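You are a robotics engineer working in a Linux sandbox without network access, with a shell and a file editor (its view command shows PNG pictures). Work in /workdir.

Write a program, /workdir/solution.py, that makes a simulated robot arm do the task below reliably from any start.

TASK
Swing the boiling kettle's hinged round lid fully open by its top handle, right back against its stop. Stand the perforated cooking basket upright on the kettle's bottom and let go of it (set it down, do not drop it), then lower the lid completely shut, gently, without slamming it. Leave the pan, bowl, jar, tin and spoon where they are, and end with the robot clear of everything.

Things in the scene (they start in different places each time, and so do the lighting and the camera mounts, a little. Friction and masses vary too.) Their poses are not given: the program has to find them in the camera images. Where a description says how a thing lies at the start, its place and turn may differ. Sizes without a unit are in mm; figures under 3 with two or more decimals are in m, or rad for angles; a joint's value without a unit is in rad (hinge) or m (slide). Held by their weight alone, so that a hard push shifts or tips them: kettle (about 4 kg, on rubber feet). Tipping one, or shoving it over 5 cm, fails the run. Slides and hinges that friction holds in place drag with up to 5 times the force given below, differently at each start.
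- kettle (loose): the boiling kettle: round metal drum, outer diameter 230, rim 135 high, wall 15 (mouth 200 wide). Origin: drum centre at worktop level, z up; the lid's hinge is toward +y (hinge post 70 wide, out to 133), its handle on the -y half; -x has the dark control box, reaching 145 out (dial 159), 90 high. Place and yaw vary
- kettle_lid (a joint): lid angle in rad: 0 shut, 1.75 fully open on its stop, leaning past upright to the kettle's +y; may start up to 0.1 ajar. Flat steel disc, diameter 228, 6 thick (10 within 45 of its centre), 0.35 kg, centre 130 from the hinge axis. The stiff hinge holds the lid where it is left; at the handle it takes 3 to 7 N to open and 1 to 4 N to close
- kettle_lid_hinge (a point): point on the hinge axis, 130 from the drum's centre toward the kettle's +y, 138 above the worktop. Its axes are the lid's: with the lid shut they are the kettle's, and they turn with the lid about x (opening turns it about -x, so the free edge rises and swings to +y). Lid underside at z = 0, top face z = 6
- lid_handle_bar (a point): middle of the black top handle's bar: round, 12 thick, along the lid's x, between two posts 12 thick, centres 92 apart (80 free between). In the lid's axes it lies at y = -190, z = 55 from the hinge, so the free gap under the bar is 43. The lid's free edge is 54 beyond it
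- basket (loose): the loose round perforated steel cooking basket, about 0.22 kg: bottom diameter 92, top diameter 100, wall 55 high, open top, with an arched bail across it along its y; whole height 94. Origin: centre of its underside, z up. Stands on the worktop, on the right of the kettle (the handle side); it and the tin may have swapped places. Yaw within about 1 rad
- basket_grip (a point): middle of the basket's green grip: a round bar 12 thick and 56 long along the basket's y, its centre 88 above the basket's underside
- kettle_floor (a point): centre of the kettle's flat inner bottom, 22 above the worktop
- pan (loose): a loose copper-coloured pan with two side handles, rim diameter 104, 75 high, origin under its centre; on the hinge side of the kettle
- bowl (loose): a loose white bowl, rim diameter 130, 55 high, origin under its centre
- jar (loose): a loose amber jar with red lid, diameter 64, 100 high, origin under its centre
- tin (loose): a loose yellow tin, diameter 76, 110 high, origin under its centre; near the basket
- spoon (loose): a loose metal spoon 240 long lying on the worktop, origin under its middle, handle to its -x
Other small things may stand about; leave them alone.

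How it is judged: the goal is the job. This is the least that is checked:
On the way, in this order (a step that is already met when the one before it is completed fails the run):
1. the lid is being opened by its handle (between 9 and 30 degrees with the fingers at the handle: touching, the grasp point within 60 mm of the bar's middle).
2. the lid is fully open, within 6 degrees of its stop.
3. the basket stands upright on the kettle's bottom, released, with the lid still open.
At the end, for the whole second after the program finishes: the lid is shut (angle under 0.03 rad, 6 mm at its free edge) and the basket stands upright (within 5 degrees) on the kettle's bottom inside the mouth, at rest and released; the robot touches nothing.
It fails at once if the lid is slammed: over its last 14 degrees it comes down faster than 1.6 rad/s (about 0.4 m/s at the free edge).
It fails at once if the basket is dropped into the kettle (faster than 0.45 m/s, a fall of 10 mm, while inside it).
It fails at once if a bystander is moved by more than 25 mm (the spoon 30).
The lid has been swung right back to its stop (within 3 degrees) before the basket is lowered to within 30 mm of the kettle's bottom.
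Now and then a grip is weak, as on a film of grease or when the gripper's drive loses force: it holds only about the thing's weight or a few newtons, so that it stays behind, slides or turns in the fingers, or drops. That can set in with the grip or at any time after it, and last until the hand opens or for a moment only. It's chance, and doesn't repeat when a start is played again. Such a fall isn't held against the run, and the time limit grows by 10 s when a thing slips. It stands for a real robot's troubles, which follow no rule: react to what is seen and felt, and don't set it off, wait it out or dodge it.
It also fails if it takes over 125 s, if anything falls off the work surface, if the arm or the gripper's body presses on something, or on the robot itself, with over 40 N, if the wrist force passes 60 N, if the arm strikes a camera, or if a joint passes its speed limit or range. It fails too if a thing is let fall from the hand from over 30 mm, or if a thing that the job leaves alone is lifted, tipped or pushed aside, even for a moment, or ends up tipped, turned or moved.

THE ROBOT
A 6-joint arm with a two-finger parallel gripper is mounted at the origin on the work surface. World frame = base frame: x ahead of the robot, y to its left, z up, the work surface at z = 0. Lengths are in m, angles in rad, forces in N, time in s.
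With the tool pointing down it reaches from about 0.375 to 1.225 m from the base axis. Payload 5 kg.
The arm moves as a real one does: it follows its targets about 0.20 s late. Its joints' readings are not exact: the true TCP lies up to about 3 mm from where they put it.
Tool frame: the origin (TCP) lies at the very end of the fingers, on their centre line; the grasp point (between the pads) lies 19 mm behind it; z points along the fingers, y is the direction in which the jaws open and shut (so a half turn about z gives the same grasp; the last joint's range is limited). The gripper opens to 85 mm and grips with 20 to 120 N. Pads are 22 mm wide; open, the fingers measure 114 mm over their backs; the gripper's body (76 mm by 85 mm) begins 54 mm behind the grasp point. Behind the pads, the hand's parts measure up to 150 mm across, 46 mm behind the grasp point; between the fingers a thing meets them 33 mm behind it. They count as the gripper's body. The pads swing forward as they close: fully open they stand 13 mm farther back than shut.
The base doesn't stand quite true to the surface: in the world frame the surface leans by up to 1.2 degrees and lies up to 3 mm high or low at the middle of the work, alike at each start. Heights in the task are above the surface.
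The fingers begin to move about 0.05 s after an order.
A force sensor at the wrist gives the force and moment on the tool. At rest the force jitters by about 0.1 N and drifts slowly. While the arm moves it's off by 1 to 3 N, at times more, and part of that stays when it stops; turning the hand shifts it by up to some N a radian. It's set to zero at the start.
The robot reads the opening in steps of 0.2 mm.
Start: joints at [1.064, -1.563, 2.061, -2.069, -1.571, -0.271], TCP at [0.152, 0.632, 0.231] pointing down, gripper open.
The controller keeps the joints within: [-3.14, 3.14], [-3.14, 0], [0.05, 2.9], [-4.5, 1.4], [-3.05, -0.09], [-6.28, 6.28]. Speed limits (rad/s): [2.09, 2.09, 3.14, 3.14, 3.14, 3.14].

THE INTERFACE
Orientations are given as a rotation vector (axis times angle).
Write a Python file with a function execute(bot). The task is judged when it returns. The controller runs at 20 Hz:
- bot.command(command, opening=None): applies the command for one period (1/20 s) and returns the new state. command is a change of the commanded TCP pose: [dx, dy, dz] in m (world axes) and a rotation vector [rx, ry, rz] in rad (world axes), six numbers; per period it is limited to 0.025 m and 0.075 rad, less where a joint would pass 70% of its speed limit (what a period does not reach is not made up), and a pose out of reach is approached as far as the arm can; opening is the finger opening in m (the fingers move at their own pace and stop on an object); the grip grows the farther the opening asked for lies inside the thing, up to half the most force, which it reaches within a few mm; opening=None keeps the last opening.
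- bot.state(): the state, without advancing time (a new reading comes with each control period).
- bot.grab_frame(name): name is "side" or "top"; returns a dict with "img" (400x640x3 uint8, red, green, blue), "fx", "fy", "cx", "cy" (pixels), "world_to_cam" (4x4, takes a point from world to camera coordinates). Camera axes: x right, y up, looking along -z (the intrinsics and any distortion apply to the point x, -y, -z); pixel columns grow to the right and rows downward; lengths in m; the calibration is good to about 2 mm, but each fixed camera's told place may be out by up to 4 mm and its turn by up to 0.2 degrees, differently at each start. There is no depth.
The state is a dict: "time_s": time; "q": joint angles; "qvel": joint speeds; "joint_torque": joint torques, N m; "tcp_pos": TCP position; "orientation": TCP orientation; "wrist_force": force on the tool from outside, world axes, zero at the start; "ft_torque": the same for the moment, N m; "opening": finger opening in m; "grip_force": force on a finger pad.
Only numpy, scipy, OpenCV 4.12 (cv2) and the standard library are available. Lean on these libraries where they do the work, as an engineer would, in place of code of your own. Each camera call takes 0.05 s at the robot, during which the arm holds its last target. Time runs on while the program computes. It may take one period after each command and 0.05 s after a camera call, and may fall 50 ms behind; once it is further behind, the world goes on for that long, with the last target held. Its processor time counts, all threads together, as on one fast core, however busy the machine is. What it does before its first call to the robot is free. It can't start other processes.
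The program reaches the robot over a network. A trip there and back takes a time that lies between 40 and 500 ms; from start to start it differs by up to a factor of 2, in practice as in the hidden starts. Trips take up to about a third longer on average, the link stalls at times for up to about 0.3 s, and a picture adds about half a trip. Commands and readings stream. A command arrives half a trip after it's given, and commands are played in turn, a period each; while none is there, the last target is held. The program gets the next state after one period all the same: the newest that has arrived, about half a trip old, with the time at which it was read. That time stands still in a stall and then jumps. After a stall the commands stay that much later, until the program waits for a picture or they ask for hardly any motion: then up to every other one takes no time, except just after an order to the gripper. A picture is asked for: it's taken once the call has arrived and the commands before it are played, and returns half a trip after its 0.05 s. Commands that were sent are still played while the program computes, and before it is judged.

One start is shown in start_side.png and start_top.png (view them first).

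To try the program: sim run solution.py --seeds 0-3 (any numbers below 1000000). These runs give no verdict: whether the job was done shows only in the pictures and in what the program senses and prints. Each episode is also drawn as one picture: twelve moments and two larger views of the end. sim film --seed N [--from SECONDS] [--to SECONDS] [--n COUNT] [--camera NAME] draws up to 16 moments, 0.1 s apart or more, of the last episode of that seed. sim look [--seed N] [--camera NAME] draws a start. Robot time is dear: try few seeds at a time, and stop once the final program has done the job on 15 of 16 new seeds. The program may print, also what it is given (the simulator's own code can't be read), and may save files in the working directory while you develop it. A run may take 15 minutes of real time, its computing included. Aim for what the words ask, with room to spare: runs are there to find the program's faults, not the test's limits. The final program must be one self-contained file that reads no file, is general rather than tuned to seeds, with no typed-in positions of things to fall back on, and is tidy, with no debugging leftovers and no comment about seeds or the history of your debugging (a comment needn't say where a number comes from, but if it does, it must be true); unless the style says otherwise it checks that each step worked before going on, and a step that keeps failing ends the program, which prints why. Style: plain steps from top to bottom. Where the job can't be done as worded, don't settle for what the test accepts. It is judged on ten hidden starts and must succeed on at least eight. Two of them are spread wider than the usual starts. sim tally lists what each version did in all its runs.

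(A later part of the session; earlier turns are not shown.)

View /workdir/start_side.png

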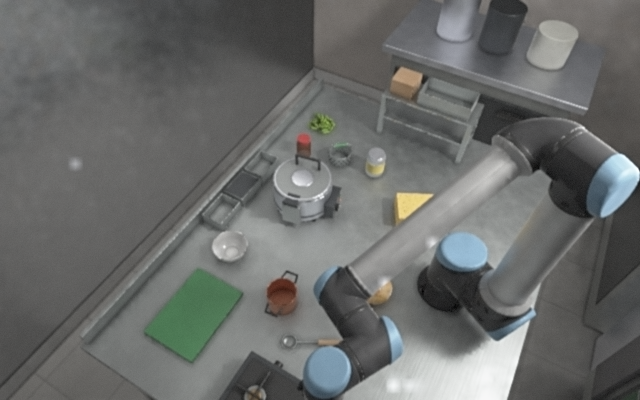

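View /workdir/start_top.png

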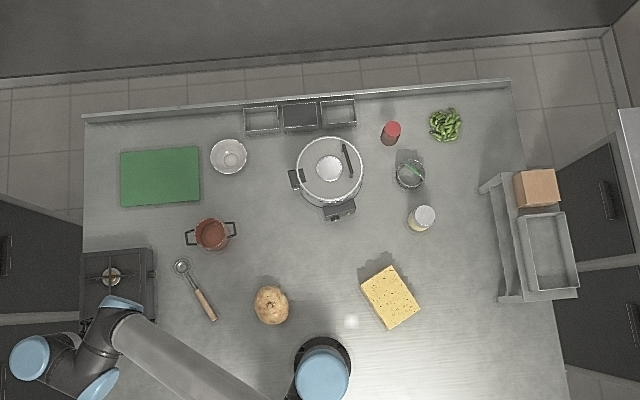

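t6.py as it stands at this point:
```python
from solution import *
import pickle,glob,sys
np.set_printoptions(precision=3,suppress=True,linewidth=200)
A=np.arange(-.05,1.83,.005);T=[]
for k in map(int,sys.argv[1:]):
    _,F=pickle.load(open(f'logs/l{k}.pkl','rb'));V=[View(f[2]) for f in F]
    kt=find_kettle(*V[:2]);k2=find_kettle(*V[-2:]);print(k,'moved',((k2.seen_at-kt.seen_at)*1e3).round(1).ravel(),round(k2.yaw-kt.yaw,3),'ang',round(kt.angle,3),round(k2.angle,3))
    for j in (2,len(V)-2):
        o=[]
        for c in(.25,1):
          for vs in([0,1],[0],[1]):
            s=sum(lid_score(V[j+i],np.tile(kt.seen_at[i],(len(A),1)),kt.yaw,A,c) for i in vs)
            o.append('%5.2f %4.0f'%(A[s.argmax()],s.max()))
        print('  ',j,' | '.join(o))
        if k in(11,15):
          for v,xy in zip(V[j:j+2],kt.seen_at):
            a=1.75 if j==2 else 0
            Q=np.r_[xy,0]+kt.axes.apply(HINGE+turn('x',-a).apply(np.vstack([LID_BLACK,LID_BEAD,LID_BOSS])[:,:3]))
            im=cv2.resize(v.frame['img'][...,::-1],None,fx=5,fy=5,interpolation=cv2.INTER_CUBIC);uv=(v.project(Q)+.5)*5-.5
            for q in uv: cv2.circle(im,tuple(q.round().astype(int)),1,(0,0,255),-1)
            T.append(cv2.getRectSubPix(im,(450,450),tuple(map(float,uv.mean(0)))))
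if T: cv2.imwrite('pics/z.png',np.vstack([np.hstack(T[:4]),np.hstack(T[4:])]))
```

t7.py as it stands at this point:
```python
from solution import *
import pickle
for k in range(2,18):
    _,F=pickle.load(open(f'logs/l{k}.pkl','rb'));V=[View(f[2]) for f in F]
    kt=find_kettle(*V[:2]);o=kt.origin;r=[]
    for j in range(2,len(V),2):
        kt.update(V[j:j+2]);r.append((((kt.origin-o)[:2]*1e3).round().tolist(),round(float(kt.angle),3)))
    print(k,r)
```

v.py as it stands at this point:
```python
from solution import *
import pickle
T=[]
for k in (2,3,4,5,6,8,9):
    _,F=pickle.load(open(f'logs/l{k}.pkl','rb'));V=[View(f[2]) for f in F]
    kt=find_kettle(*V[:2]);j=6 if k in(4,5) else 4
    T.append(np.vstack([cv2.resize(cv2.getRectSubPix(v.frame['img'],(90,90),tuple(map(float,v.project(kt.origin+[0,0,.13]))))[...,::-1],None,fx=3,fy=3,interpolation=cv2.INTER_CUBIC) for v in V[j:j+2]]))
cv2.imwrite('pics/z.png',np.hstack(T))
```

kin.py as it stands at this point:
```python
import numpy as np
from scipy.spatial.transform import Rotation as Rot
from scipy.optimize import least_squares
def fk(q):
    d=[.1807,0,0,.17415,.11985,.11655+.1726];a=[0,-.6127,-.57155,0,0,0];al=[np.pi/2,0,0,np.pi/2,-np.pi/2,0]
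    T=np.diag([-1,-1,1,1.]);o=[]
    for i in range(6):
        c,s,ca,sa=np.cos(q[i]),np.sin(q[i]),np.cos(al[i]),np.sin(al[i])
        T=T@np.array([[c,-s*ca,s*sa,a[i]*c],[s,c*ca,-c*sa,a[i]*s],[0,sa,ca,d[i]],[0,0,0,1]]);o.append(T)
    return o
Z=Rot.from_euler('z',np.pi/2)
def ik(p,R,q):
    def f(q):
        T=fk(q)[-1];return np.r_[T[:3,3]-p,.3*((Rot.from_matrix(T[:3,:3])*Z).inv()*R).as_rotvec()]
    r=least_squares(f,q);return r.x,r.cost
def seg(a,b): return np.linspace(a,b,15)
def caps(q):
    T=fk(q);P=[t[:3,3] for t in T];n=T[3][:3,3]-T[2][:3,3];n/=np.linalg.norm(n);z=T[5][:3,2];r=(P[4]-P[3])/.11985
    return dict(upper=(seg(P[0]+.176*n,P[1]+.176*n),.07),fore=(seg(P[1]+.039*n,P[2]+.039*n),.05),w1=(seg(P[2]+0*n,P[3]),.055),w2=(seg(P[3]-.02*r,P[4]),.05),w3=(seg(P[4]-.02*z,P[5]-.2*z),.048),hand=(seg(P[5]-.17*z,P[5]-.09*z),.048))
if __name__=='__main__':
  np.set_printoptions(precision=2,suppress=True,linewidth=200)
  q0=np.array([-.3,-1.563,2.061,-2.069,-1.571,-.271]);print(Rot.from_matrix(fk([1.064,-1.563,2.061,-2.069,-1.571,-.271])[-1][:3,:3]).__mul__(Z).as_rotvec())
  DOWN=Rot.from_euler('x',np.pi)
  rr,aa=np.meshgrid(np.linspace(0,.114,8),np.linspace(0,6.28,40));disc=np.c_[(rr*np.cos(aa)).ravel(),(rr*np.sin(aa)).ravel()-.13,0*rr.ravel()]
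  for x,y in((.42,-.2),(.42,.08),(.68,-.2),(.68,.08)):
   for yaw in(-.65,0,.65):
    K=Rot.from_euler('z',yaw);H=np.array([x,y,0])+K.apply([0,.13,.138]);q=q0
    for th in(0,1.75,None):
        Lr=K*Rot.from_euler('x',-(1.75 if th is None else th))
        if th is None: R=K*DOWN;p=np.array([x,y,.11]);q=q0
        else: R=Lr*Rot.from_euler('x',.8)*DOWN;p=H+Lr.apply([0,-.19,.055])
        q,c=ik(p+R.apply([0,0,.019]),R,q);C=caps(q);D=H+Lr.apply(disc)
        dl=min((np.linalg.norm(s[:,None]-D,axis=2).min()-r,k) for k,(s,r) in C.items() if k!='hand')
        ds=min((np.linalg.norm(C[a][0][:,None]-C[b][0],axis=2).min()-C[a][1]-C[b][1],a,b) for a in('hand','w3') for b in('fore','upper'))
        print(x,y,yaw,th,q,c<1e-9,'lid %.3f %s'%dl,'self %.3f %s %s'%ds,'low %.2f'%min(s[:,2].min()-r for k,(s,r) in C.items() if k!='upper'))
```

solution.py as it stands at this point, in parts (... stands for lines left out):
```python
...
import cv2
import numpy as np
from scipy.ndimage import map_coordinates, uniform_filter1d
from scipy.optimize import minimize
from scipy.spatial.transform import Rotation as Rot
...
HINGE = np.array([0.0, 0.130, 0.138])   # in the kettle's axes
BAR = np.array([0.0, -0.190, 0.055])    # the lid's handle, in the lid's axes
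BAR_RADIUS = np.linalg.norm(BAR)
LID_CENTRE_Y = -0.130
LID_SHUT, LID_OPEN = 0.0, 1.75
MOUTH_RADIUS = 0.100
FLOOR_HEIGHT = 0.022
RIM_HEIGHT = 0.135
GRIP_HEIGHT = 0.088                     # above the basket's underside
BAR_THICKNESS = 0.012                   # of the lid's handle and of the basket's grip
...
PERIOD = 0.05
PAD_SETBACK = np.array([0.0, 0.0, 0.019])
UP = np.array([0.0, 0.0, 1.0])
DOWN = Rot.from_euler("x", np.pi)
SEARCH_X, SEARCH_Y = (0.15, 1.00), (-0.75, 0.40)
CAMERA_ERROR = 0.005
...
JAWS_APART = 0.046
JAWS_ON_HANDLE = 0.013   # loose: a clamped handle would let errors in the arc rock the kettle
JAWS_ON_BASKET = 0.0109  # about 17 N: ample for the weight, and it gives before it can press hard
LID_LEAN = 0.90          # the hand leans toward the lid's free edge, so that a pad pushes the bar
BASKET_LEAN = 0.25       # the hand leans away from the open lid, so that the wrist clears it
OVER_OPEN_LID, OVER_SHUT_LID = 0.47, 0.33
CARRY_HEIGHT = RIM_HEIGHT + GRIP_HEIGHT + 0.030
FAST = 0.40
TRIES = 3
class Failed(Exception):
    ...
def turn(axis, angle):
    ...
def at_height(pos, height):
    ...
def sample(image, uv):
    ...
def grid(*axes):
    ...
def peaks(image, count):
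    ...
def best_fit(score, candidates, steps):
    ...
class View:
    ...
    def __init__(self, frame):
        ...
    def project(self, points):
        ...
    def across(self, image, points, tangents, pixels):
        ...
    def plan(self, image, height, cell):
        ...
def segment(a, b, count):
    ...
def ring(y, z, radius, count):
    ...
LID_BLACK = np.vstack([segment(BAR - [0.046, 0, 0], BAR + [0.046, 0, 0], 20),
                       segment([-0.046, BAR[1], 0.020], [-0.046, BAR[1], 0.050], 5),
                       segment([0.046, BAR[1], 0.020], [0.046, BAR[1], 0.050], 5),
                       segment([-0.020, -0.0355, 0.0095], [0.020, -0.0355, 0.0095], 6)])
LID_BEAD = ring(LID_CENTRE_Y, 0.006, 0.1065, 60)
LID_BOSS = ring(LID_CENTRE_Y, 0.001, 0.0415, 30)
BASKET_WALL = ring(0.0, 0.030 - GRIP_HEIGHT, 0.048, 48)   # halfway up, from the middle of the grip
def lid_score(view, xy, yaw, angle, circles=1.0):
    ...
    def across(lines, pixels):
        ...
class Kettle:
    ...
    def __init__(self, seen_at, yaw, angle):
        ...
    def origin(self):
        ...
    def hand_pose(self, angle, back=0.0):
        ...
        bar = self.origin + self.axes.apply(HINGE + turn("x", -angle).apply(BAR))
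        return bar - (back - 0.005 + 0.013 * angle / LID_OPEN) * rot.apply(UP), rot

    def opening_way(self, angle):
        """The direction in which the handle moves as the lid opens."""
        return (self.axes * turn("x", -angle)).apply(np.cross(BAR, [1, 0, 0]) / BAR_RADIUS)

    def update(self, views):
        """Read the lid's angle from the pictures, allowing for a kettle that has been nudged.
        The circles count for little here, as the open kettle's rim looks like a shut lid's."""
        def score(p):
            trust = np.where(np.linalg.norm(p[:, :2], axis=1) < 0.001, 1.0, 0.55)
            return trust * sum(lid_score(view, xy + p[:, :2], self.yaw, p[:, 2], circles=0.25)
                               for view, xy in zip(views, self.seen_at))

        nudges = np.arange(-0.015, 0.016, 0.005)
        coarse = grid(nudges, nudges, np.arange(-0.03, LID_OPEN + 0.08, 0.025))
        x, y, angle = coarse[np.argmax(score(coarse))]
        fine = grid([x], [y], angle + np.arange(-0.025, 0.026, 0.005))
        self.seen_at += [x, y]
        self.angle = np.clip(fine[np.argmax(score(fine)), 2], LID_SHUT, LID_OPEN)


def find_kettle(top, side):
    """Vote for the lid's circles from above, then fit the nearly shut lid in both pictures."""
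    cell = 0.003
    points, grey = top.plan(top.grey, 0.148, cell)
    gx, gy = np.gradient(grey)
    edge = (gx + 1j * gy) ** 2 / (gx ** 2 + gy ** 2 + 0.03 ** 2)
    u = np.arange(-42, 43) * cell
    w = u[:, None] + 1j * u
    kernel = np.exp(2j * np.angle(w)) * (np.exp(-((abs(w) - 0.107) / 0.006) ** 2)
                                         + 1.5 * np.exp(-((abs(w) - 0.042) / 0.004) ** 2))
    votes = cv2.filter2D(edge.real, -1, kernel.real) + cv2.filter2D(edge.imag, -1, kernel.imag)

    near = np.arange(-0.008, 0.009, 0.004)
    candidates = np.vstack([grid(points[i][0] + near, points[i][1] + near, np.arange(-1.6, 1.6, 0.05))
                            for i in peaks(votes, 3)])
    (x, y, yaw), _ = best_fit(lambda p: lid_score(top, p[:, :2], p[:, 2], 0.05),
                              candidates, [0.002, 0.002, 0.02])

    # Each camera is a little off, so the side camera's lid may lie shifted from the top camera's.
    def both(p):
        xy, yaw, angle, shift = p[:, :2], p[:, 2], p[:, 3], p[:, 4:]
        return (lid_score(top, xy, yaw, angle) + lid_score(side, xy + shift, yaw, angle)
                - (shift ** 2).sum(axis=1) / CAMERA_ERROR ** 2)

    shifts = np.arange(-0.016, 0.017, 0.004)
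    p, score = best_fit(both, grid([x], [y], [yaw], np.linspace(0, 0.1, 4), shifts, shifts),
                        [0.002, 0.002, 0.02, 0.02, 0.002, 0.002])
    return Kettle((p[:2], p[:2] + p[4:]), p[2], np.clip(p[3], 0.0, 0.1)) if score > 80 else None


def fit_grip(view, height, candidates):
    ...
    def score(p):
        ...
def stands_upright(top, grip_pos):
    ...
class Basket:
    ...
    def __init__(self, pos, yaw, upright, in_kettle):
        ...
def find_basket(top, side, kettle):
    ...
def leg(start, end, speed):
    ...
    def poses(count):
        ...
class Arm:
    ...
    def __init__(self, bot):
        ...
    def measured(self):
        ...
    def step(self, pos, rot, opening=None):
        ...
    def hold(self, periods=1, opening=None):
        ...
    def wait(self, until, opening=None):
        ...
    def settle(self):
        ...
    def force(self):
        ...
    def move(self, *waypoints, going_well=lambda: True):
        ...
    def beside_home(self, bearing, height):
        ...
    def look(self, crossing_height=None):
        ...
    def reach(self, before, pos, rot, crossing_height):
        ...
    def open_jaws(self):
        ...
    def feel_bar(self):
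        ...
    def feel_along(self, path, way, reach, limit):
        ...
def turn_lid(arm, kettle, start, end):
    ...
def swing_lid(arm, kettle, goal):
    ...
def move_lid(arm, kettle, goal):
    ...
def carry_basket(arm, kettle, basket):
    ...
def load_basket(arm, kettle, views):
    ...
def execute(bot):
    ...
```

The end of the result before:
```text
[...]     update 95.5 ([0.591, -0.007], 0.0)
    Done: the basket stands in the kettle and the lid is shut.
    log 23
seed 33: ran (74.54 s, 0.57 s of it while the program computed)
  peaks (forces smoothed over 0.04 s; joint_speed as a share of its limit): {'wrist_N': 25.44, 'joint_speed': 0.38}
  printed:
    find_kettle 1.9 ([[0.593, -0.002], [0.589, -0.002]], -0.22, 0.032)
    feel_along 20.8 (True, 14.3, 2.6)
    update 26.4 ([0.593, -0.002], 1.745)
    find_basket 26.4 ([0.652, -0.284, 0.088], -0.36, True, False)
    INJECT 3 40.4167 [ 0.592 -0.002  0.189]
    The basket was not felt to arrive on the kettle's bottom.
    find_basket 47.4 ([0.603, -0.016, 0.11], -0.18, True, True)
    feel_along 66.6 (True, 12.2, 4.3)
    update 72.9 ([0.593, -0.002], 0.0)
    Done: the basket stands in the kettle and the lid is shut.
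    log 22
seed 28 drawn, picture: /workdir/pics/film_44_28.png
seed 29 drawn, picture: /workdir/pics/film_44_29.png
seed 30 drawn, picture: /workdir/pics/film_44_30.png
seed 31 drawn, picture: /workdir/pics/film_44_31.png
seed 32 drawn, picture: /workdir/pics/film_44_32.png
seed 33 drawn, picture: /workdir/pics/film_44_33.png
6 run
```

```bash
cd /workdir; sim film --seed 28 --from 39 --to 42 --n 12 --camera side; sim tally | tail -3; python3 t6.py 20
```

View /workdir/pics/film_44_28.png

```text
picture: /workdir/pics/part_0_28.png
version 6, dbg.py: 8 runs, on seeds 20-27; peak wrist force 29 N, highest fall 0 mm, largest shift of a thing to be left alone 0 mm
version 7, dbg.py: 6 runs, on seeds 28-33; peak wrist force 28 N, highest fall 128 mm, largest shift of a thing to be left alone 0 mm
The program as it stands hasn't run.
20 moved [0.  0.2 0.7 0.6] -0.002 ang 0.094 0.027
   2  1.73   48 |  1.74   28 |  1.73   21 |  1.73   55 | -0.05   44 |  1.73   18
   8  0.02  142 |  0.03   77 |  0.01   66 |  0.02  201 |  0.02  113 |  0.02   88
```

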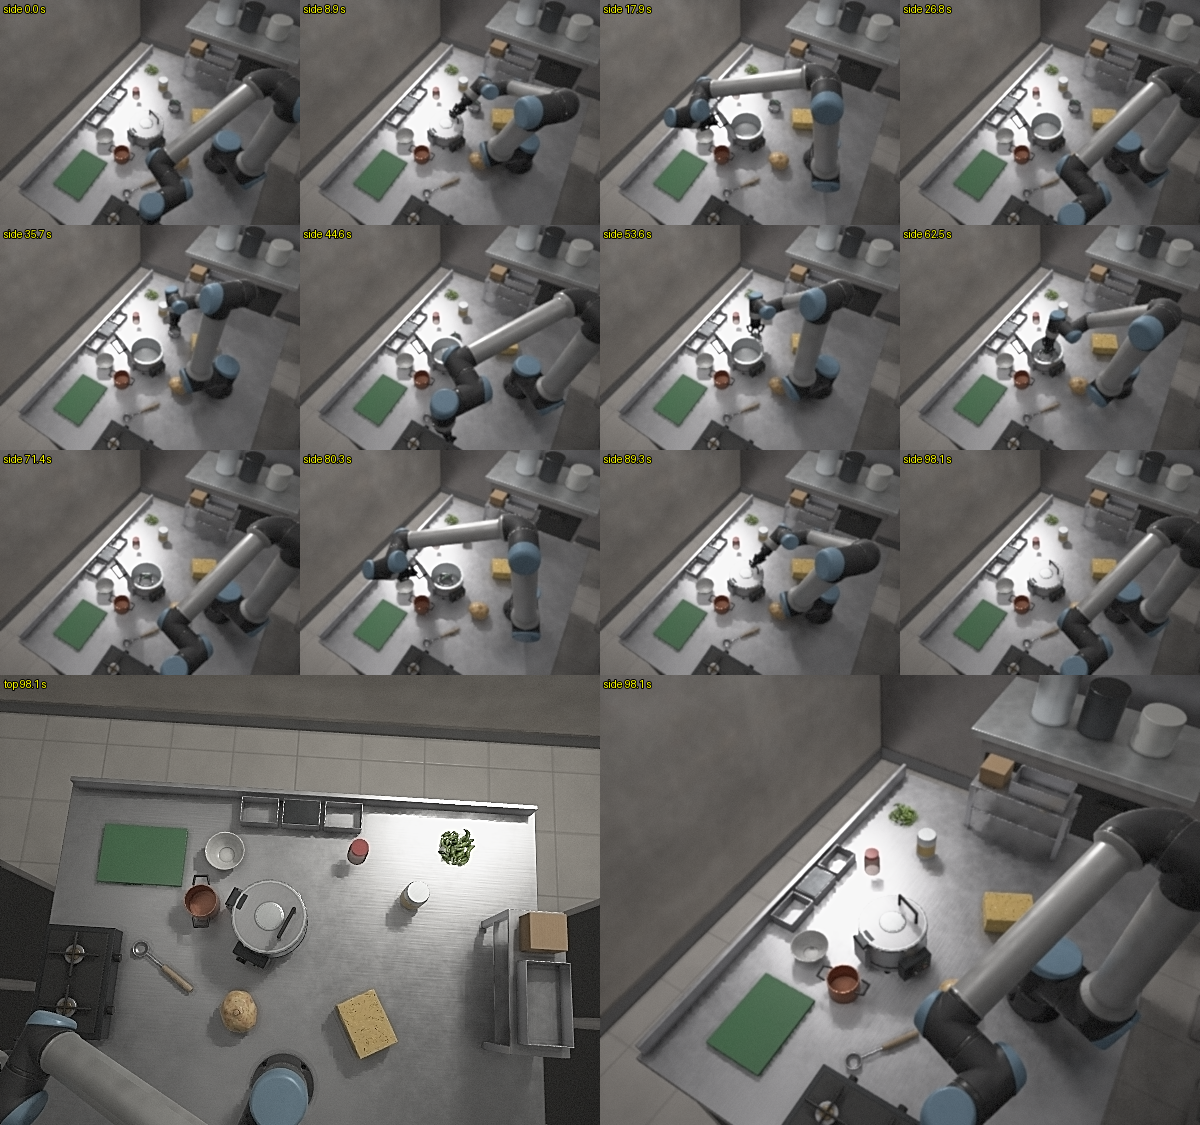

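```bash
cd /workdir; python3 - <<'E'
s=open('solution.py').read()
def rep(a,b):
    global s
    assert s.count(a)==1,a
    s=s.replace(a,b)
rep('nudges = np.arange(-0.015, 0.016, 0.005)','nudges = np.linspace(-0.018, 0.018, 5)')
open('solution.py','w').write(s)
E
sed -i 's/range(2,18)/range(2,24)/' t7.py; python3 t7.py
cat > t8.py <<'E'
from solution import *
import pickle
_,F=pickle.load(open('logs/l19.pkl','rb'));V=[View(f[2]) for f in F[:2]]
T=[]
for v in V:
    im=cv2.resize(v.frame['img'][...,::-1],None,fx=3,fy=3,interpolation=cv2.INTER_CUBIC)
    T.append(im[350:950,1320:1920] if v is V[0] else im[0:600,1050:1650])
cv2.imwrite('pics/z.png',np.hstack(T))
E
python3 t8.py
```

View /workdir/pics/z.png

```text
2 [([0.0, 0.0], 1.735), ([0.0, 0.0], 1.735), ([0.0, 0.0], 0.0)]
3 [([0.0, 0.0], 1.75), ([0.0, 0.0], 1.75), ([0.0, 0.0], 0.0)]
4 [([0.0, 0.0], 1.675), ([0.0, 0.0], 1.735), ([0.0, 0.0], 1.735), ([0.0, 0.0], 0.0)]
5 [([0.0, 18.0], 1.535), ([0.0, 18.0], 1.615), ([0.0, 18.0], 1.615), ([-9.0, 0.0], 0.27), ([9.0, -18.0], 0.02), ([9.0, -18.0], 0.0)]
6 [([0.0, 0.0], 1.745), ([0.0, 0.0], 1.745), ([0.0, 0.0], 0.0)]
7 [([0.0, 0.0], 1.735), ([0.0, 0.0], 1.735), ([0.0, 0.0], 0.0)]
8 [([0.0, 0.0], 1.75), ([0.0, 0.0], 1.75), ([0.0, 0.0], 0.005)]
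9 [([0.0, 0.0], 1.75), ([0.0, 0.0], 1.75), ([0.0, 0.0], 0.0)]
10 [([0.0, 0.0], 1.745), ([0.0, 0.0], 1.745), ([0.0, 0.0], 0.0)]
11 [([0.0, 0.0], 1.74), ([0.0, 0.0], 1.74), ([0.0, 0.0], 0.015)]
12 [([0.0, 0.0], 1.745), ([0.0, 0.0], 1.745), ([0.0, 0.0], 0.0)]
13 [([0.0, 0.0], 1.75), ([0.0, 0.0], 1.75), ([0.0, 0.0], 0.0)]
14 [([0.0, 0.0], 1.74), ([0.0, 0.0], 1.74), ([0.0, 0.0], 0.0)]
15 [([0.0, 0.0], 1.74), ([0.0, 0.0], 1.74), ([0.0, 0.0], 0.01)]
16 [([0.0, 0.0], 1.74), ([0.0, 0.0], 1.74), ([0.0, 0.0], 0.0)]
17 [([0.0, 0.0], 1.745), ([0.0, 0.0], 1.75), ([0.0, 0.0], 0.0)]
18 [([0.0, 0.0], 1.74), ([0.0, 0.0], 1.74), ([0.0, 0.0], 0.005)]
19 [([0.0, 0.0], 1.745), ([0.0, 0.0], 1.745), ([0.0, 0.0], 1.745), ([0.0, 0.0], 0.0)]
20 [([9.0, 0.0], 1.75), ([9.0, 0.0], 1.745), ([9.0, 0.0], 1.745), ([9.0, 0.0], 0.03)]
21 [([0.0, 0.0], 1.735), ([0.0, 0.0], 1.735), ([0.0, 0.0], 1.735), ([0.0, 0.0], 0.0)]
22 [([0.0, 0.0], 1.745), ([0.0, 0.0], 1.745), ([0.0, 0.0], 0.0)]
23 [([0.0, 0.0], 1.745), ([0.0, 0.0], 1.745), ([0.0, 0.0], 1.745), ([0.0, 0.0], 0.0)]
```

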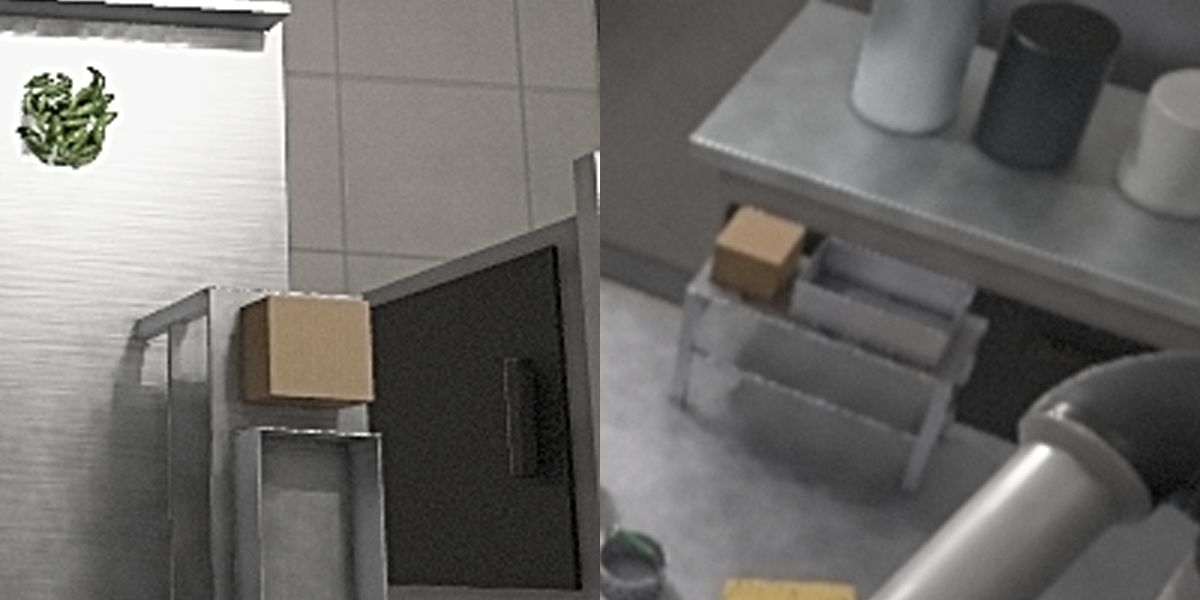

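```bash
cd /workdir; python3 - <<'E'
s=open('solution.py').read()
a=s.index('    def update(self, views)');b=s.index('def find_kettle')
s=s[:a]+'''    def update(self, views):
        """Read the lid's angle from the pictures; if no angle fits, allow for a nudged kettle.
        The circles count for little here, as the open kettle's rim looks like a shut lid's."""
        for nudges, fineness in (([0.0], 0.005), (np.linspace(-0.02, 0.02, 9), 0.025)):
            p = grid(nudges, nudges, np.arange(-0.05, LID_OPEN + 0.08, fineness))
            score = sum(lid_score(view, xy + p[:, :2], self.yaw, p[:, 2], circles=0.25)
                        for view, xy in zip(views, self.seen_at))
            if score.max() > 25:
                x, y, angle = p[np.argmax(score)]
                self.seen_at += [x, y]
                self.angle = np.clip(angle, LID_SHUT, LID_OPEN)
                return
        raise Failed("the lid is not to be seen")


'''+s[b:]
open('solution.py','w').write(s)
E
sed -i 's/range(2,24)/[2,3,4,20,11,15,16]/' t7.py; python3 t7.py
cat > t9.py <<'E'
from solution import *
import pickle,kin
kin.Z=Rot.from_euler('z',-np.pi/2)
np.set_printoptions(precision=2,suppress=True,linewidth=200)
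_,F=pickle.load(open('logs/l19.pkl','rb'));V=[View(f[2]) for f in F[:2]]
for a,b in(((210,289),(690,286)),((268,298),(714,243)),((275,397),(772,262)),((259,432),(797,284)),((135,335),(680,402))):
    uv=[(np.array(a)+[1320,350]+.5)/3-.5,(np.array(b)+[450,0]+.5)/3-.5]
    r=kin.least_squares(lambda p:np.r_[V[0].project(p)-uv[0],V[1].project(p)-uv[1]],[.5,-.6,.2]);print(r.x.round(3).tolist(),r.cost)
def rack(C):
    o=[]
    for lo,hi in(([.13,-.8,0],[.57,-.62,.28]),([.13,-.8,0],[.55,-.655,.37])):
        o+=[(np.linalg.norm(s-np.clip(s,lo,hi),axis=1).min()-r,k) for k,(s,r) in C.items()]
    return min(o)
def rep(tag,p,R):
    b=np.arctan2(p[1],p[0]);q,c=kin.ik(p+R.apply([0,0,.019]),R,np.array([b-.35,-1.563,2.061,-2.069,-1.571,0]));C=kin.caps(q)
    C['base']=(kin.seg([0,0,0],[0,0,.2]),.095)
    ds=min((np.linalg.norm(C[a][0][:,None]-C[b][0],axis=2).min()-C[a][1]-C[b][1],a,b) for a in('hand','w3','w2','w1') for b in('upper','base'))
    print(tag,q,c<1e-9,'self %.3f %s %s'%ds,'rack %.3f %s'%rack(C))
hand = turn("x", BASKET_LEAN) * turn("z", -np.pi / 2) * DOWN
for xy in((.3,-.22),(.33,-.3),(.35,-.5),(.5,-.5)):
    for yaw in(-1.57,0,1.57): rep(('basket',xy,yaw),np.r_[xy,.088],turn('z',yaw)*hand)
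for xy in((.40,-.25),(.4,.1),(.55,-.25),(.4,-.1)):
    for yaw in(-.6,0,.6):
        k=Kettle((xy,xy),yaw,0)
        for a in(0,1.75):
            for bk in (0,.08): rep(('lid',xy,yaw,a,bk),*k.hand_pose(a,bk))
E
python3 t9.py
```

```text
2 [([0.0, 0.0], 1.735), ([0.0, 0.0], 1.735), ([0.0, 0.0], 0.0)]
3 [([0.0, 0.0], 1.75), ([0.0, 0.0], 1.75), ([0.0, 0.0], 0.0)]
4 [([0.0, 0.0], 1.675), ([0.0, 0.0], 1.735), ([0.0, 0.0], 1.735), ([0.0, 0.0], 0.0)]
20 [([0.0, 0.0], 1.735), ([0.0, 0.0], 1.74), ([0.0, 0.0], 1.74), ([0.0, 0.0], 0.025)]
11 [([0.0, 0.0], 1.74), ([0.0, 0.0], 1.74), ([0.0, 0.0], 0.015)]
15 [([0.0, 0.0], 1.74), ([0.0, 0.0], 1.74), ([0.0, 0.0], 0.01)]
16 [([0.0, 0.0], 1.74), ([0.0, 0.0], 1.74), ([0.0, 0.0], 0.0)]
[0.547, -0.606, 0.226] 0.06849180739903356
[0.531, -0.64, 0.285] 0.09164454533345623
[0.437, -0.644, 0.286] 3.043147437326937
[0.4, -0.634, 0.272] 0.07038228522232931
[0.531, -0.604, 0.008] 0.07662245560346723
('basket', (0.3, -0.22), -1.57) [-1.33 -2.03  2.77 -2.38 -1.33  1.82] True self 0.057 w1 base rack 0.352 w3
('basket', (0.3, -0.22), 0) [-1.2  -1.82  2.59 -2.11 -1.48  0.36] True self 0.163 w2 upper rack 0.290 w2
('basket', (0.3, -0.22), 1.57) [-0.96 -1.77  2.58 -2.24 -1.77 -0.94] True self 0.165 w2 upper rack 0.352 w1
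('basket', (0.33, -0.3), -1.57) [-1.3  -1.78  2.65 -2.51 -1.33  1.85] True self 0.128 w1 base rack 0.272 w3
('basket', (0.33, -0.3), 0) [-1.2  -1.65  2.46 -2.15 -1.48  0.36] True self 0.221 w2 upper rack 0.213 w2
('basket', (0.33, -0.3), 1.57) [-1.01 -1.63  2.47 -2.28 -1.78 -0.99] True self 0.217 w2 upper rack 0.272 w3
('basket', (0.35, -0.5), -1.57) [-1.36 -1.46  2.35 -2.52 -1.33  1.78] True self 0.267 w2 upper rack 0.072 w3
('basket', (0.35, -0.5), 0) [-1.28 -1.37  2.15 -2.11 -1.5   0.28] True self 0.337 w2 upper rack 0.021 w3
('basket', (0.35, -0.5), 1.57) [-1.15 -1.37  2.2  -2.29 -1.8  -1.13] True self 0.323 w2 upper rack 0.072 w3
('basket', (0.5, -0.5), -1.57) [-1.12 -1.32  2.19 -2.55 -1.35  2.03] True self 0.326 w2 upper rack 0.072 w3
('basket', (0.5, -0.5), 0) [-1.08 -1.24  1.98 -2.09 -1.45  0.48] True self 0.384 w2 upper rack 0.021 w3
('basket', (0.5, -0.5), 1.57) [-0.96 -1.24  1.99 -2.18 -1.77 -0.94] True self 0.382 w2 upper rack 0.072 w3
('lid', (0.4, -0.25), -0.6, 0, 0) [-1.42 -1.63  2.29 -1.49 -1.01 -1.04] True self 0.288 hand upper rack 0.115 w3
('lid', (0.4, -0.25), -0.6, 0, 0.08) [-1.5  -1.63  2.18 -1.35 -1.06 -1.11] True self 0.313 hand upper rack 0.081 w3
('lid', (0.4, -0.25), -0.6, 1.75, 0) [-0.11 -1.57  2.   -1.51 -2.3   0.68] True self 0.382 w2 upper rack 0.538 base
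('lid', (0.4, -0.25), -0.6, 1.75, 0.08) [-0.03 -1.53  1.85 -1.34 -2.26  0.77] True self 0.412 w2 upper rack 0.538 base
('lid', (0.4, -0.25), 0, 0, 0) [-1.18 -1.42  2.05 -1.34 -1.27 -1.32] True self 0.358 hand upper rack 0.074 w3
('lid', (0.4, -0.25), 0, 0, 0.08) [-1.22 -1.39  1.91 -1.22 -1.3  -1.35] True self 0.395 hand upper rack 0.029 w3
('lid', (0.4, -0.25), 0, 1.75, 0) [ 0.01 -1.96  2.41 -2.01 -2.42  0.01] True self 0.244 w2 upper rack 0.538 base
('lid', (0.4, -0.25), 0, 1.75, 0.08) [ 0.15 -1.96  2.27 -1.72 -2.41  0.23] True self 0.300 w2 upper rack 0.538 base
('lid', (0.4, -0.25), 0.6, 0, 0) [-0.95 -1.31  1.91 -1.27 -1.55 -1.56] True self 0.398 hand upper rack 0.110 w1
('lid', (0.4, -0.25), 0.6, 0, 0.08) [-0.95 -1.27  1.74 -1.15 -1.56 -1.56] True self 0.426 w2 upper rack 0.089 w3
('lid', (0.4, -0.25), 0.6, 1.75, 0) [-0.6  -2.81  2.76 -2.33 -1.85 -1.32] True self 0.062 w1 base rack 0.538 base
('lid', (0.4, -0.25), 0.6, 1.75, 0.08) [-0.2  -2.76  2.64 -2.14 -2.12 -1.  ] True self 0.126 w1 base rack 0.538 base
('lid', (0.4, 0.1), -0.6, 0, 0) [-1.13 -2.33  2.69 -1.37 -0.83 -0.76] True self 0.079 hand upper rack 0.446 w3
('lid', (0.4, 0.1), -0.6, 0, 0.08) [-1.37 -2.36  2.58 -1.07 -0.97 -1.  ] True self 0.065 hand upper rack 0.408 w3
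('lid', (0.4, 0.1), -0.6, 1.75, 0) [ 0.39 -1.34  1.69 -1.16 -2.    1.16] True self 0.431 w2 upper rack 0.538 base
('lid', (0.4, 0.1), -0.6, 1.75, 0.08) [ 0.43 -1.27  1.5  -1.03 -1.97  1.19] True self 0.435 w2 upper rack 0.538 base
('lid', (0.4, 0.1), 0, 0, 0) [-0.81 -1.83  2.45 -1.46 -1.   -1.04] True self 0.190 hand upper rack 0.372 w1
('lid', (0.4, 0.1), 0, 0, 0.08) [-0.91 -1.83  2.34 -1.3  -1.07 -1.12] True self 0.217 hand upper rack 0.349 w1
('lid', (0.4, 0.1), 0, 1.75, 0) [ 0.66 -1.55  1.95 -1.37 -2.21  0.86] True self 0.394 w2 upper rack 0.538 base
('lid', (0.4, 0.1), 0, 1.75, 0.08) [ 0.73 -1.49  1.79 -1.22 -2.17  0.93] True self 0.421 w2 upper rack 0.538 base
('lid', (0.4, 0.1), 0.6, 0, 0) [-0.53 -1.57  2.22 -1.37 -1.23 -1.29] True self 0.283 hand upper rack 0.368 w1
('lid', (0.4, 0.1), 0.6, 0, 0.08) [-0.58 -1.54  2.08 -1.25 -1.26 -1.32] True self 0.325 hand upper rack 0.345 w1
('lid', (0.4, 0.1), 0.6, 1.75, 0) [ 0.86 -1.89  2.3  -1.7  -2.38  0.38] True self 0.289 w2 upper rack 0.538 base
('lid', (0.4, 0.1), 0.6, 1.75, 0.08) [ 0.98 -1.85  2.15 -1.47 -2.34  0.55] True self 0.342 w2 upper rack 0.538 base
('lid', (0.55, -0.25), -0.6, 0, 0) [-1.15 -1.48  2.18 -1.68 -0.84 -0.78] True self 0.331 w2 upper rack 0.115 w3
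('lid', (0.55, -0.25), -0.6, 0, 0.08) [-1.24 -1.51  2.09 -1.5  -0.89 -0.88] True self 0.360 w2 upper rack 0.081 w3
('lid', (0.55, -0.25), -0.6, 1.75, 0) [-0.09 -1.33  1.72 -1.46 -2.29  0.7 ] True self 0.426 w2 upper rack 0.538 base
('lid', (0.55, -0.25), -0.6, 1.75, 0.08) [-0.03 -1.29  1.57 -1.29 -2.25  0.77] True self 0.432 w2 upper rack 0.538 base
('lid', (0.55, -0.25), 0, 0, 0) [-0.99 -1.27  1.87 -1.36 -1.12 -1.18] True self 0.409 w2 upper rack 0.074 w3
('lid', (0.55, -0.25), 0, 0, 0.08) [-1.03 -1.25  1.73 -1.23 -1.16 -1.21] True self 0.426 w2 upper rack 0.029 w3
('lid', (0.55, -0.25), 0, 1.75, 0) [ 0.01 -1.67  2.2  -2.1  -2.42  0.01] True self 0.321 w2 upper rack 0.538 base
('lid', (0.55, -0.25), 0, 1.75, 0.08) [ 0.11 -1.69  2.09 -1.84 -2.41  0.17] True self 0.357 w2 upper rack 0.538 base
('lid', (0.55, -0.25), 0.6, 0, 0) [-0.8  -1.14  1.66 -1.2  -1.44 -1.46] True self 0.431 w2 upper rack 0.087 w1
('lid', (0.55, -0.25), 0.6, 0, 0.08) [-0.81 -1.09  1.49 -1.08 -1.45 -1.47] True self 0.434 w2 upper rack 0.092 w1
('lid', (0.55, -0.25), 0.6, 1.75, 0) [-0.24 -2.1   2.63 -2.8  -2.09 -1.04] True self 0.137 w1 base rack 0.538 w1
('lid', (0.55, -0.25), 0.6, 1.75, 0.08) [-0.08 -2.24  2.56 -2.52 -2.19 -0.89] True self 0.175 w2 upper rack 0.538 base
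('lid', (0.4, -0.1), -0.6, 0, 0) [-1.35 -1.89  2.5  -1.47 -0.96 -0.99] True self 0.170 hand upper rack 0.252 w3
('lid', (0.4, -0.1), -0.6, 0, 0.08) [-1.47 -1.9   2.39 -1.3  -1.04 -1.09] True self 0.191 hand upper rack 0.225 w3
('lid', (0.4, -0.1), -0.6, 1.75, 0) [ 0.12 -1.5   1.9  -1.32 -2.17  0.93] True self 0.405 w2 upper rack 0.538 base
('lid', (0.4, -0.1), -0.6, 1.75, 0.08) [ 0.18 -1.44  1.73 -1.18 -2.13  0.99] True self 0.427 w2 upper rack 0.538 base
('lid', (0.4, -0.1), 0, 0, 0) [-1.07 -1.6   2.26 -1.39 -1.18 -1.24] True self 0.268 hand upper rack 0.205 w3
('lid', (0.4, -0.1), 0, 0, 0.08) [-1.12 -1.58  2.13 -1.27 -1.22 -1.28] True self 0.309 hand upper rack 0.167 w3
('lid', (0.4, -0.1), 0, 1.75, 0) [ 0.34 -1.81  2.24 -1.63 -2.36  0.49] True self 0.314 w2 upper rack 0.538 base
('lid', (0.4, -0.1), 0, 1.75, 0.08) [ 0.45 -1.77  2.09 -1.42 -2.31  0.63] True self 0.362 w2 upper rack 0.538 base
('lid', (0.4, -0.1), 0.6, 0, 0) [-0.8  -1.44  2.08 -1.31 -1.44 -1.47] True self 0.332 hand upper rack 0.224 w1
('lid', (0.4, -0.1), 0.6, 0, 0.08) [-0.82 -1.4   1.92 -1.2  -1.45 -1.48] True self 0.377 hand upper rack 0.200 w1
('lid', (0.4, -0.1), 0.6, 1.75, 0) [ 0.39 -2.34  2.61 -2.08 -2.4  -0.32] True self 0.148 w1 base rack 0.538 base
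('lid', (0.4, -0.1), 0.6, 1.75, 0.08) [ 0.62 -2.3   2.45 -1.7  -2.42  0.02] True self 0.209 hand base rack 0.538 base
```

```bash
cd /workdir; cat > t10.py <<'E'
import solution as S
from solution import *
import pickle
S.SEARCH_Y=(-.75,.6)
fr=[pickle.load(open(f'data/f{k}.pkl','rb'))['top'][0] for k in range(20)]
for k in range(6,24):
    _,F=pickle.load(open(f'logs/l{k}.pkl','rb'));fr+=[F[2][2],F[-4][2]]
out=[]
for f in fr:
    top=View(f);points, green = top.plan(top.green, .088, 0.003)
    spots = cv2.GaussianBlur(green, (0, 0), 1.5) - cv2.GaussianBlur(np.maximum(green, 0), (0, 0), 6)
    near, yaws = np.arange(-0.012, 0.013, 0.004), np.arange(-np.pi / 2, np.pi / 2, 0.2)
    R=[]
    for n,i in enumerate(peaks(spots,25)):
        p=grid(points[i][0] + near, points[i][1] + near, yaws)
        along = turn("z", p[:, 2]).apply([0, 1, 0])[:, None];c=np.insert(p[:, :2], 2, .088, axis=1)[:, None]
        a,on,b=top.across(top.green,c+np.linspace(-0.028, 0.028, 15)[:, None] * along, along, 3.5)
        R.append((100*(on-np.maximum(a,b)/2-(a+b)/4).mean(1).max(),100*(on-np.maximum(np.maximum(a,b),0)).mean(1).max(),n,*points[i][:2]))
    R=np.array(R);t=R[R[:,1].argmax()];o=R[np.hypot(*(R[:,3:]-t[3:]).T)>.06]
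    out.append(np.r_[t,o[o[:,0].argmax()][[0,3,4]],o[o[:,1].argmax()][[1,3,4]]])
np.set_printoptions(precision=2,suppress=True,linewidth=200);print(np.array(out))
E
python3 t10.py
```

```text
[[ 7.42  7.13  0.    0.58 -0.36  2.53  0.78 -0.48  2.27  0.78 -0.48]
 [ 8.73  8.16  0.    0.46 -0.25  2.89  0.76 -0.53  2.36  0.76 -0.53]
 [ 5.85  5.23  2.    0.59 -0.33  2.84  0.77  0.57  2.25  0.76 -0.5 ]
 [ 8.32  7.49  0.    0.4  -0.31  2.5   0.74 -0.49  2.02  0.74 -0.49]
 [ 8.22  7.77  0.    0.52 -0.4   4.53  0.74 -0.53  4.38  0.74 -0.53]
 [ 8.99  8.71  0.    0.46 -0.37  2.81  0.76  0.37  2.27  0.76  0.37]
 [ 8.51  7.96  2.    0.52 -0.3   2.78  0.26  0.6   2.14  0.76  0.37]
 [ 6.68  6.11  0.    0.32 -0.31  2.73  0.78 -0.49  2.47  0.78 -0.49]
 [ 7.78  7.61  0.    0.62 -0.3   3.42  0.77 -0.54  3.2   0.77 -0.54]
 [ 8.73  8.52  1.    0.53 -0.41  2.57  0.77  0.38  2.41  0.77  0.38]
 [ 6.83  6.48  1.    0.51 -0.43  4.64  0.6   0.37  3.04  0.78 -0.49]
 [ 9.08  8.42  0.    0.49 -0.28  3.97  0.26  0.6   2.38  0.76  0.37]
 [ 6.96  6.78  0.    0.45 -0.37  3.16  0.79 -0.49  2.98  0.79 -0.49]
 [ 5.59  5.27  0.    0.63 -0.28  1.87  0.77  0.38  1.62  0.77  0.38]
 [ 4.8   4.57  6.    0.59 -0.24  2.36  0.76  0.38  2.21  0.76  0.38]
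 [ 7.09  6.73  0.    0.51 -0.43  2.69  0.78 -0.49  2.45  0.78 -0.49]
 [ 5.5   5.01  1.    0.56 -0.39  2.9   0.76 -0.54  2.65  0.76 -0.54]
 [ 6.66  6.01  0.    0.52 -0.31  2.    0.76  0.38  1.89  0.76  0.38]
 [ 7.93  7.32  0.    0.51 -0.37  3.09  0.79 -0.49  2.98  0.79 -0.49]
 [ 7.22  6.78  0.    0.58 -0.26  3.25  0.76 -0.52  3.08  0.76 -0.52]
 [ 8.26  7.76  0.    0.53 -0.4   5.04  0.74 -0.53  4.89  0.74 -0.53]
 [ 6.94  6.37  1.    0.59 -0.03  5.66  0.74 -0.53  5.46  0.74 -0.53]
 [ 9.13  8.88  0.    0.46 -0.37  2.67  0.76  0.37  2.04  0.59  0.37]
 [ 8.94  8.57  0.    0.48 -0.35  2.8   0.76  0.37  2.13  0.59  0.37]
 [ 8.47  7.95  2.    0.52 -0.3   2.38  0.59  0.37  2.12  0.76  0.37]
 [ 8.16  7.66  0.    0.52  0.01  2.49  0.76  0.37  2.23  0.76  0.37]
 [ 8.43  7.62  0.    0.4  -0.31  2.43  0.74 -0.49  1.83  0.74 -0.49]
 [ 8.55  7.36  0.    0.45 -0.01  2.48  0.59  0.59  1.56  0.8  -0.54]
 [ 5.92  5.61  0.    0.54 -0.34  2.94  0.74 -0.53  2.59  0.74 -0.53]
 [ 7.13  6.68  0.    0.51 -0.02  3.16  0.74 -0.53  2.92  0.74 -0.53]
 [ 6.37  6.14  2.    0.54 -0.36  2.22  0.6   0.37  2.05  0.6   0.37]
 [ 7.72  7.32  0.    0.62 -0.19  2.36  0.6   0.37  2.23  0.6   0.37]
 [ 7.63  7.01  0.    0.38 -0.38  2.55  0.77  0.37  2.27  0.6   0.6 ]
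 [ 7.64  7.39  1.    0.57 -0.03  2.43  0.76  0.37  2.18  0.76  0.37]
 [ 7.26  6.81  0.    0.4  -0.44  2.24  0.77  0.5   1.61  0.79 -0.49]
 [ 7.5   7.3   0.    0.54 -0.18  2.2   0.77  0.52  1.57  0.79 -0.49]
 [ 8.02  7.77  0.    0.52 -0.42  3.59  0.59  0.38  1.98  0.76  0.38]
 [ 7.73  7.28  0.    0.62 -0.16  3.69  0.59  0.38  2.01  0.76  0.38]
 [ 4.64  4.18  2.    0.51 -0.35  2.2   0.75  0.37  2.01  0.75  0.37]
 [ 6.57  6.3   1.    0.59 -0.09  2.22  0.75  0.37  2.03  0.75  0.37]
 [ 6.99  6.62  0.    0.58 -0.4   2.5   0.77 -0.49  2.27  0.77 -0.49]
 [ 6.61  6.4   0.    0.45 -0.04  2.22  0.77 -0.49  1.89  0.77 -0.49]
 [ 5.95  5.46  0.    0.51 -0.4   2.5   0.78 -0.49  2.38  0.78 -0.49]
 [ 4.9   4.68  3.    0.59 -0.23  2.56  0.78 -0.49  2.41  0.78 -0.49]
 [ 9.94  9.36  0.    0.47 -0.34  2.73  0.77  0.38  2.13  0.6   0.38]
 [ 9.96  9.58  0.    0.63 -0.18  2.52  0.77  0.38  2.21  0.6   0.38]
 [ 7.41  7.05  0.    0.44 -0.24  2.35  0.76  0.38  2.11  0.76  0.38]
 [ 6.9   6.3   0.    0.5   0.07  2.45  0.76  0.38  2.22  0.78 -0.49]
 [ 8.61  8.11  0.    0.38 -0.26  4.05  0.57 -0.69  2.59  0.79 -0.5 ]
 [ 7.88  7.52  0.    0.61  0.02  3.55  0.79 -0.5   2.99  0.79 -0.5 ]
 [ 7.65  7.15  0.    0.5  -0.34  3.09  0.66  0.36  2.71  0.79 -0.49]
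 [ 7.67  7.39  0.    0.62  0.01  3.22  0.66  0.37  2.12  0.79 -0.49]
 [ 9.14  9.04  0.    0.65 -0.3   2.76  0.74 -0.47  2.51  0.74 -0.47]
 [ 8.91  8.8   0.    0.61 -0.03  2.76  0.74 -0.47  2.5   0.74 -0.47]
 [ 9.56  9.27  0.    0.43 -0.4   4.05  0.79 -0.49  3.58  0.79 -0.49]
 [ 8.77  8.41  0.    0.6  -0.01  3.61  0.79 -0.49  3.23  0.79 -0.49]]
```

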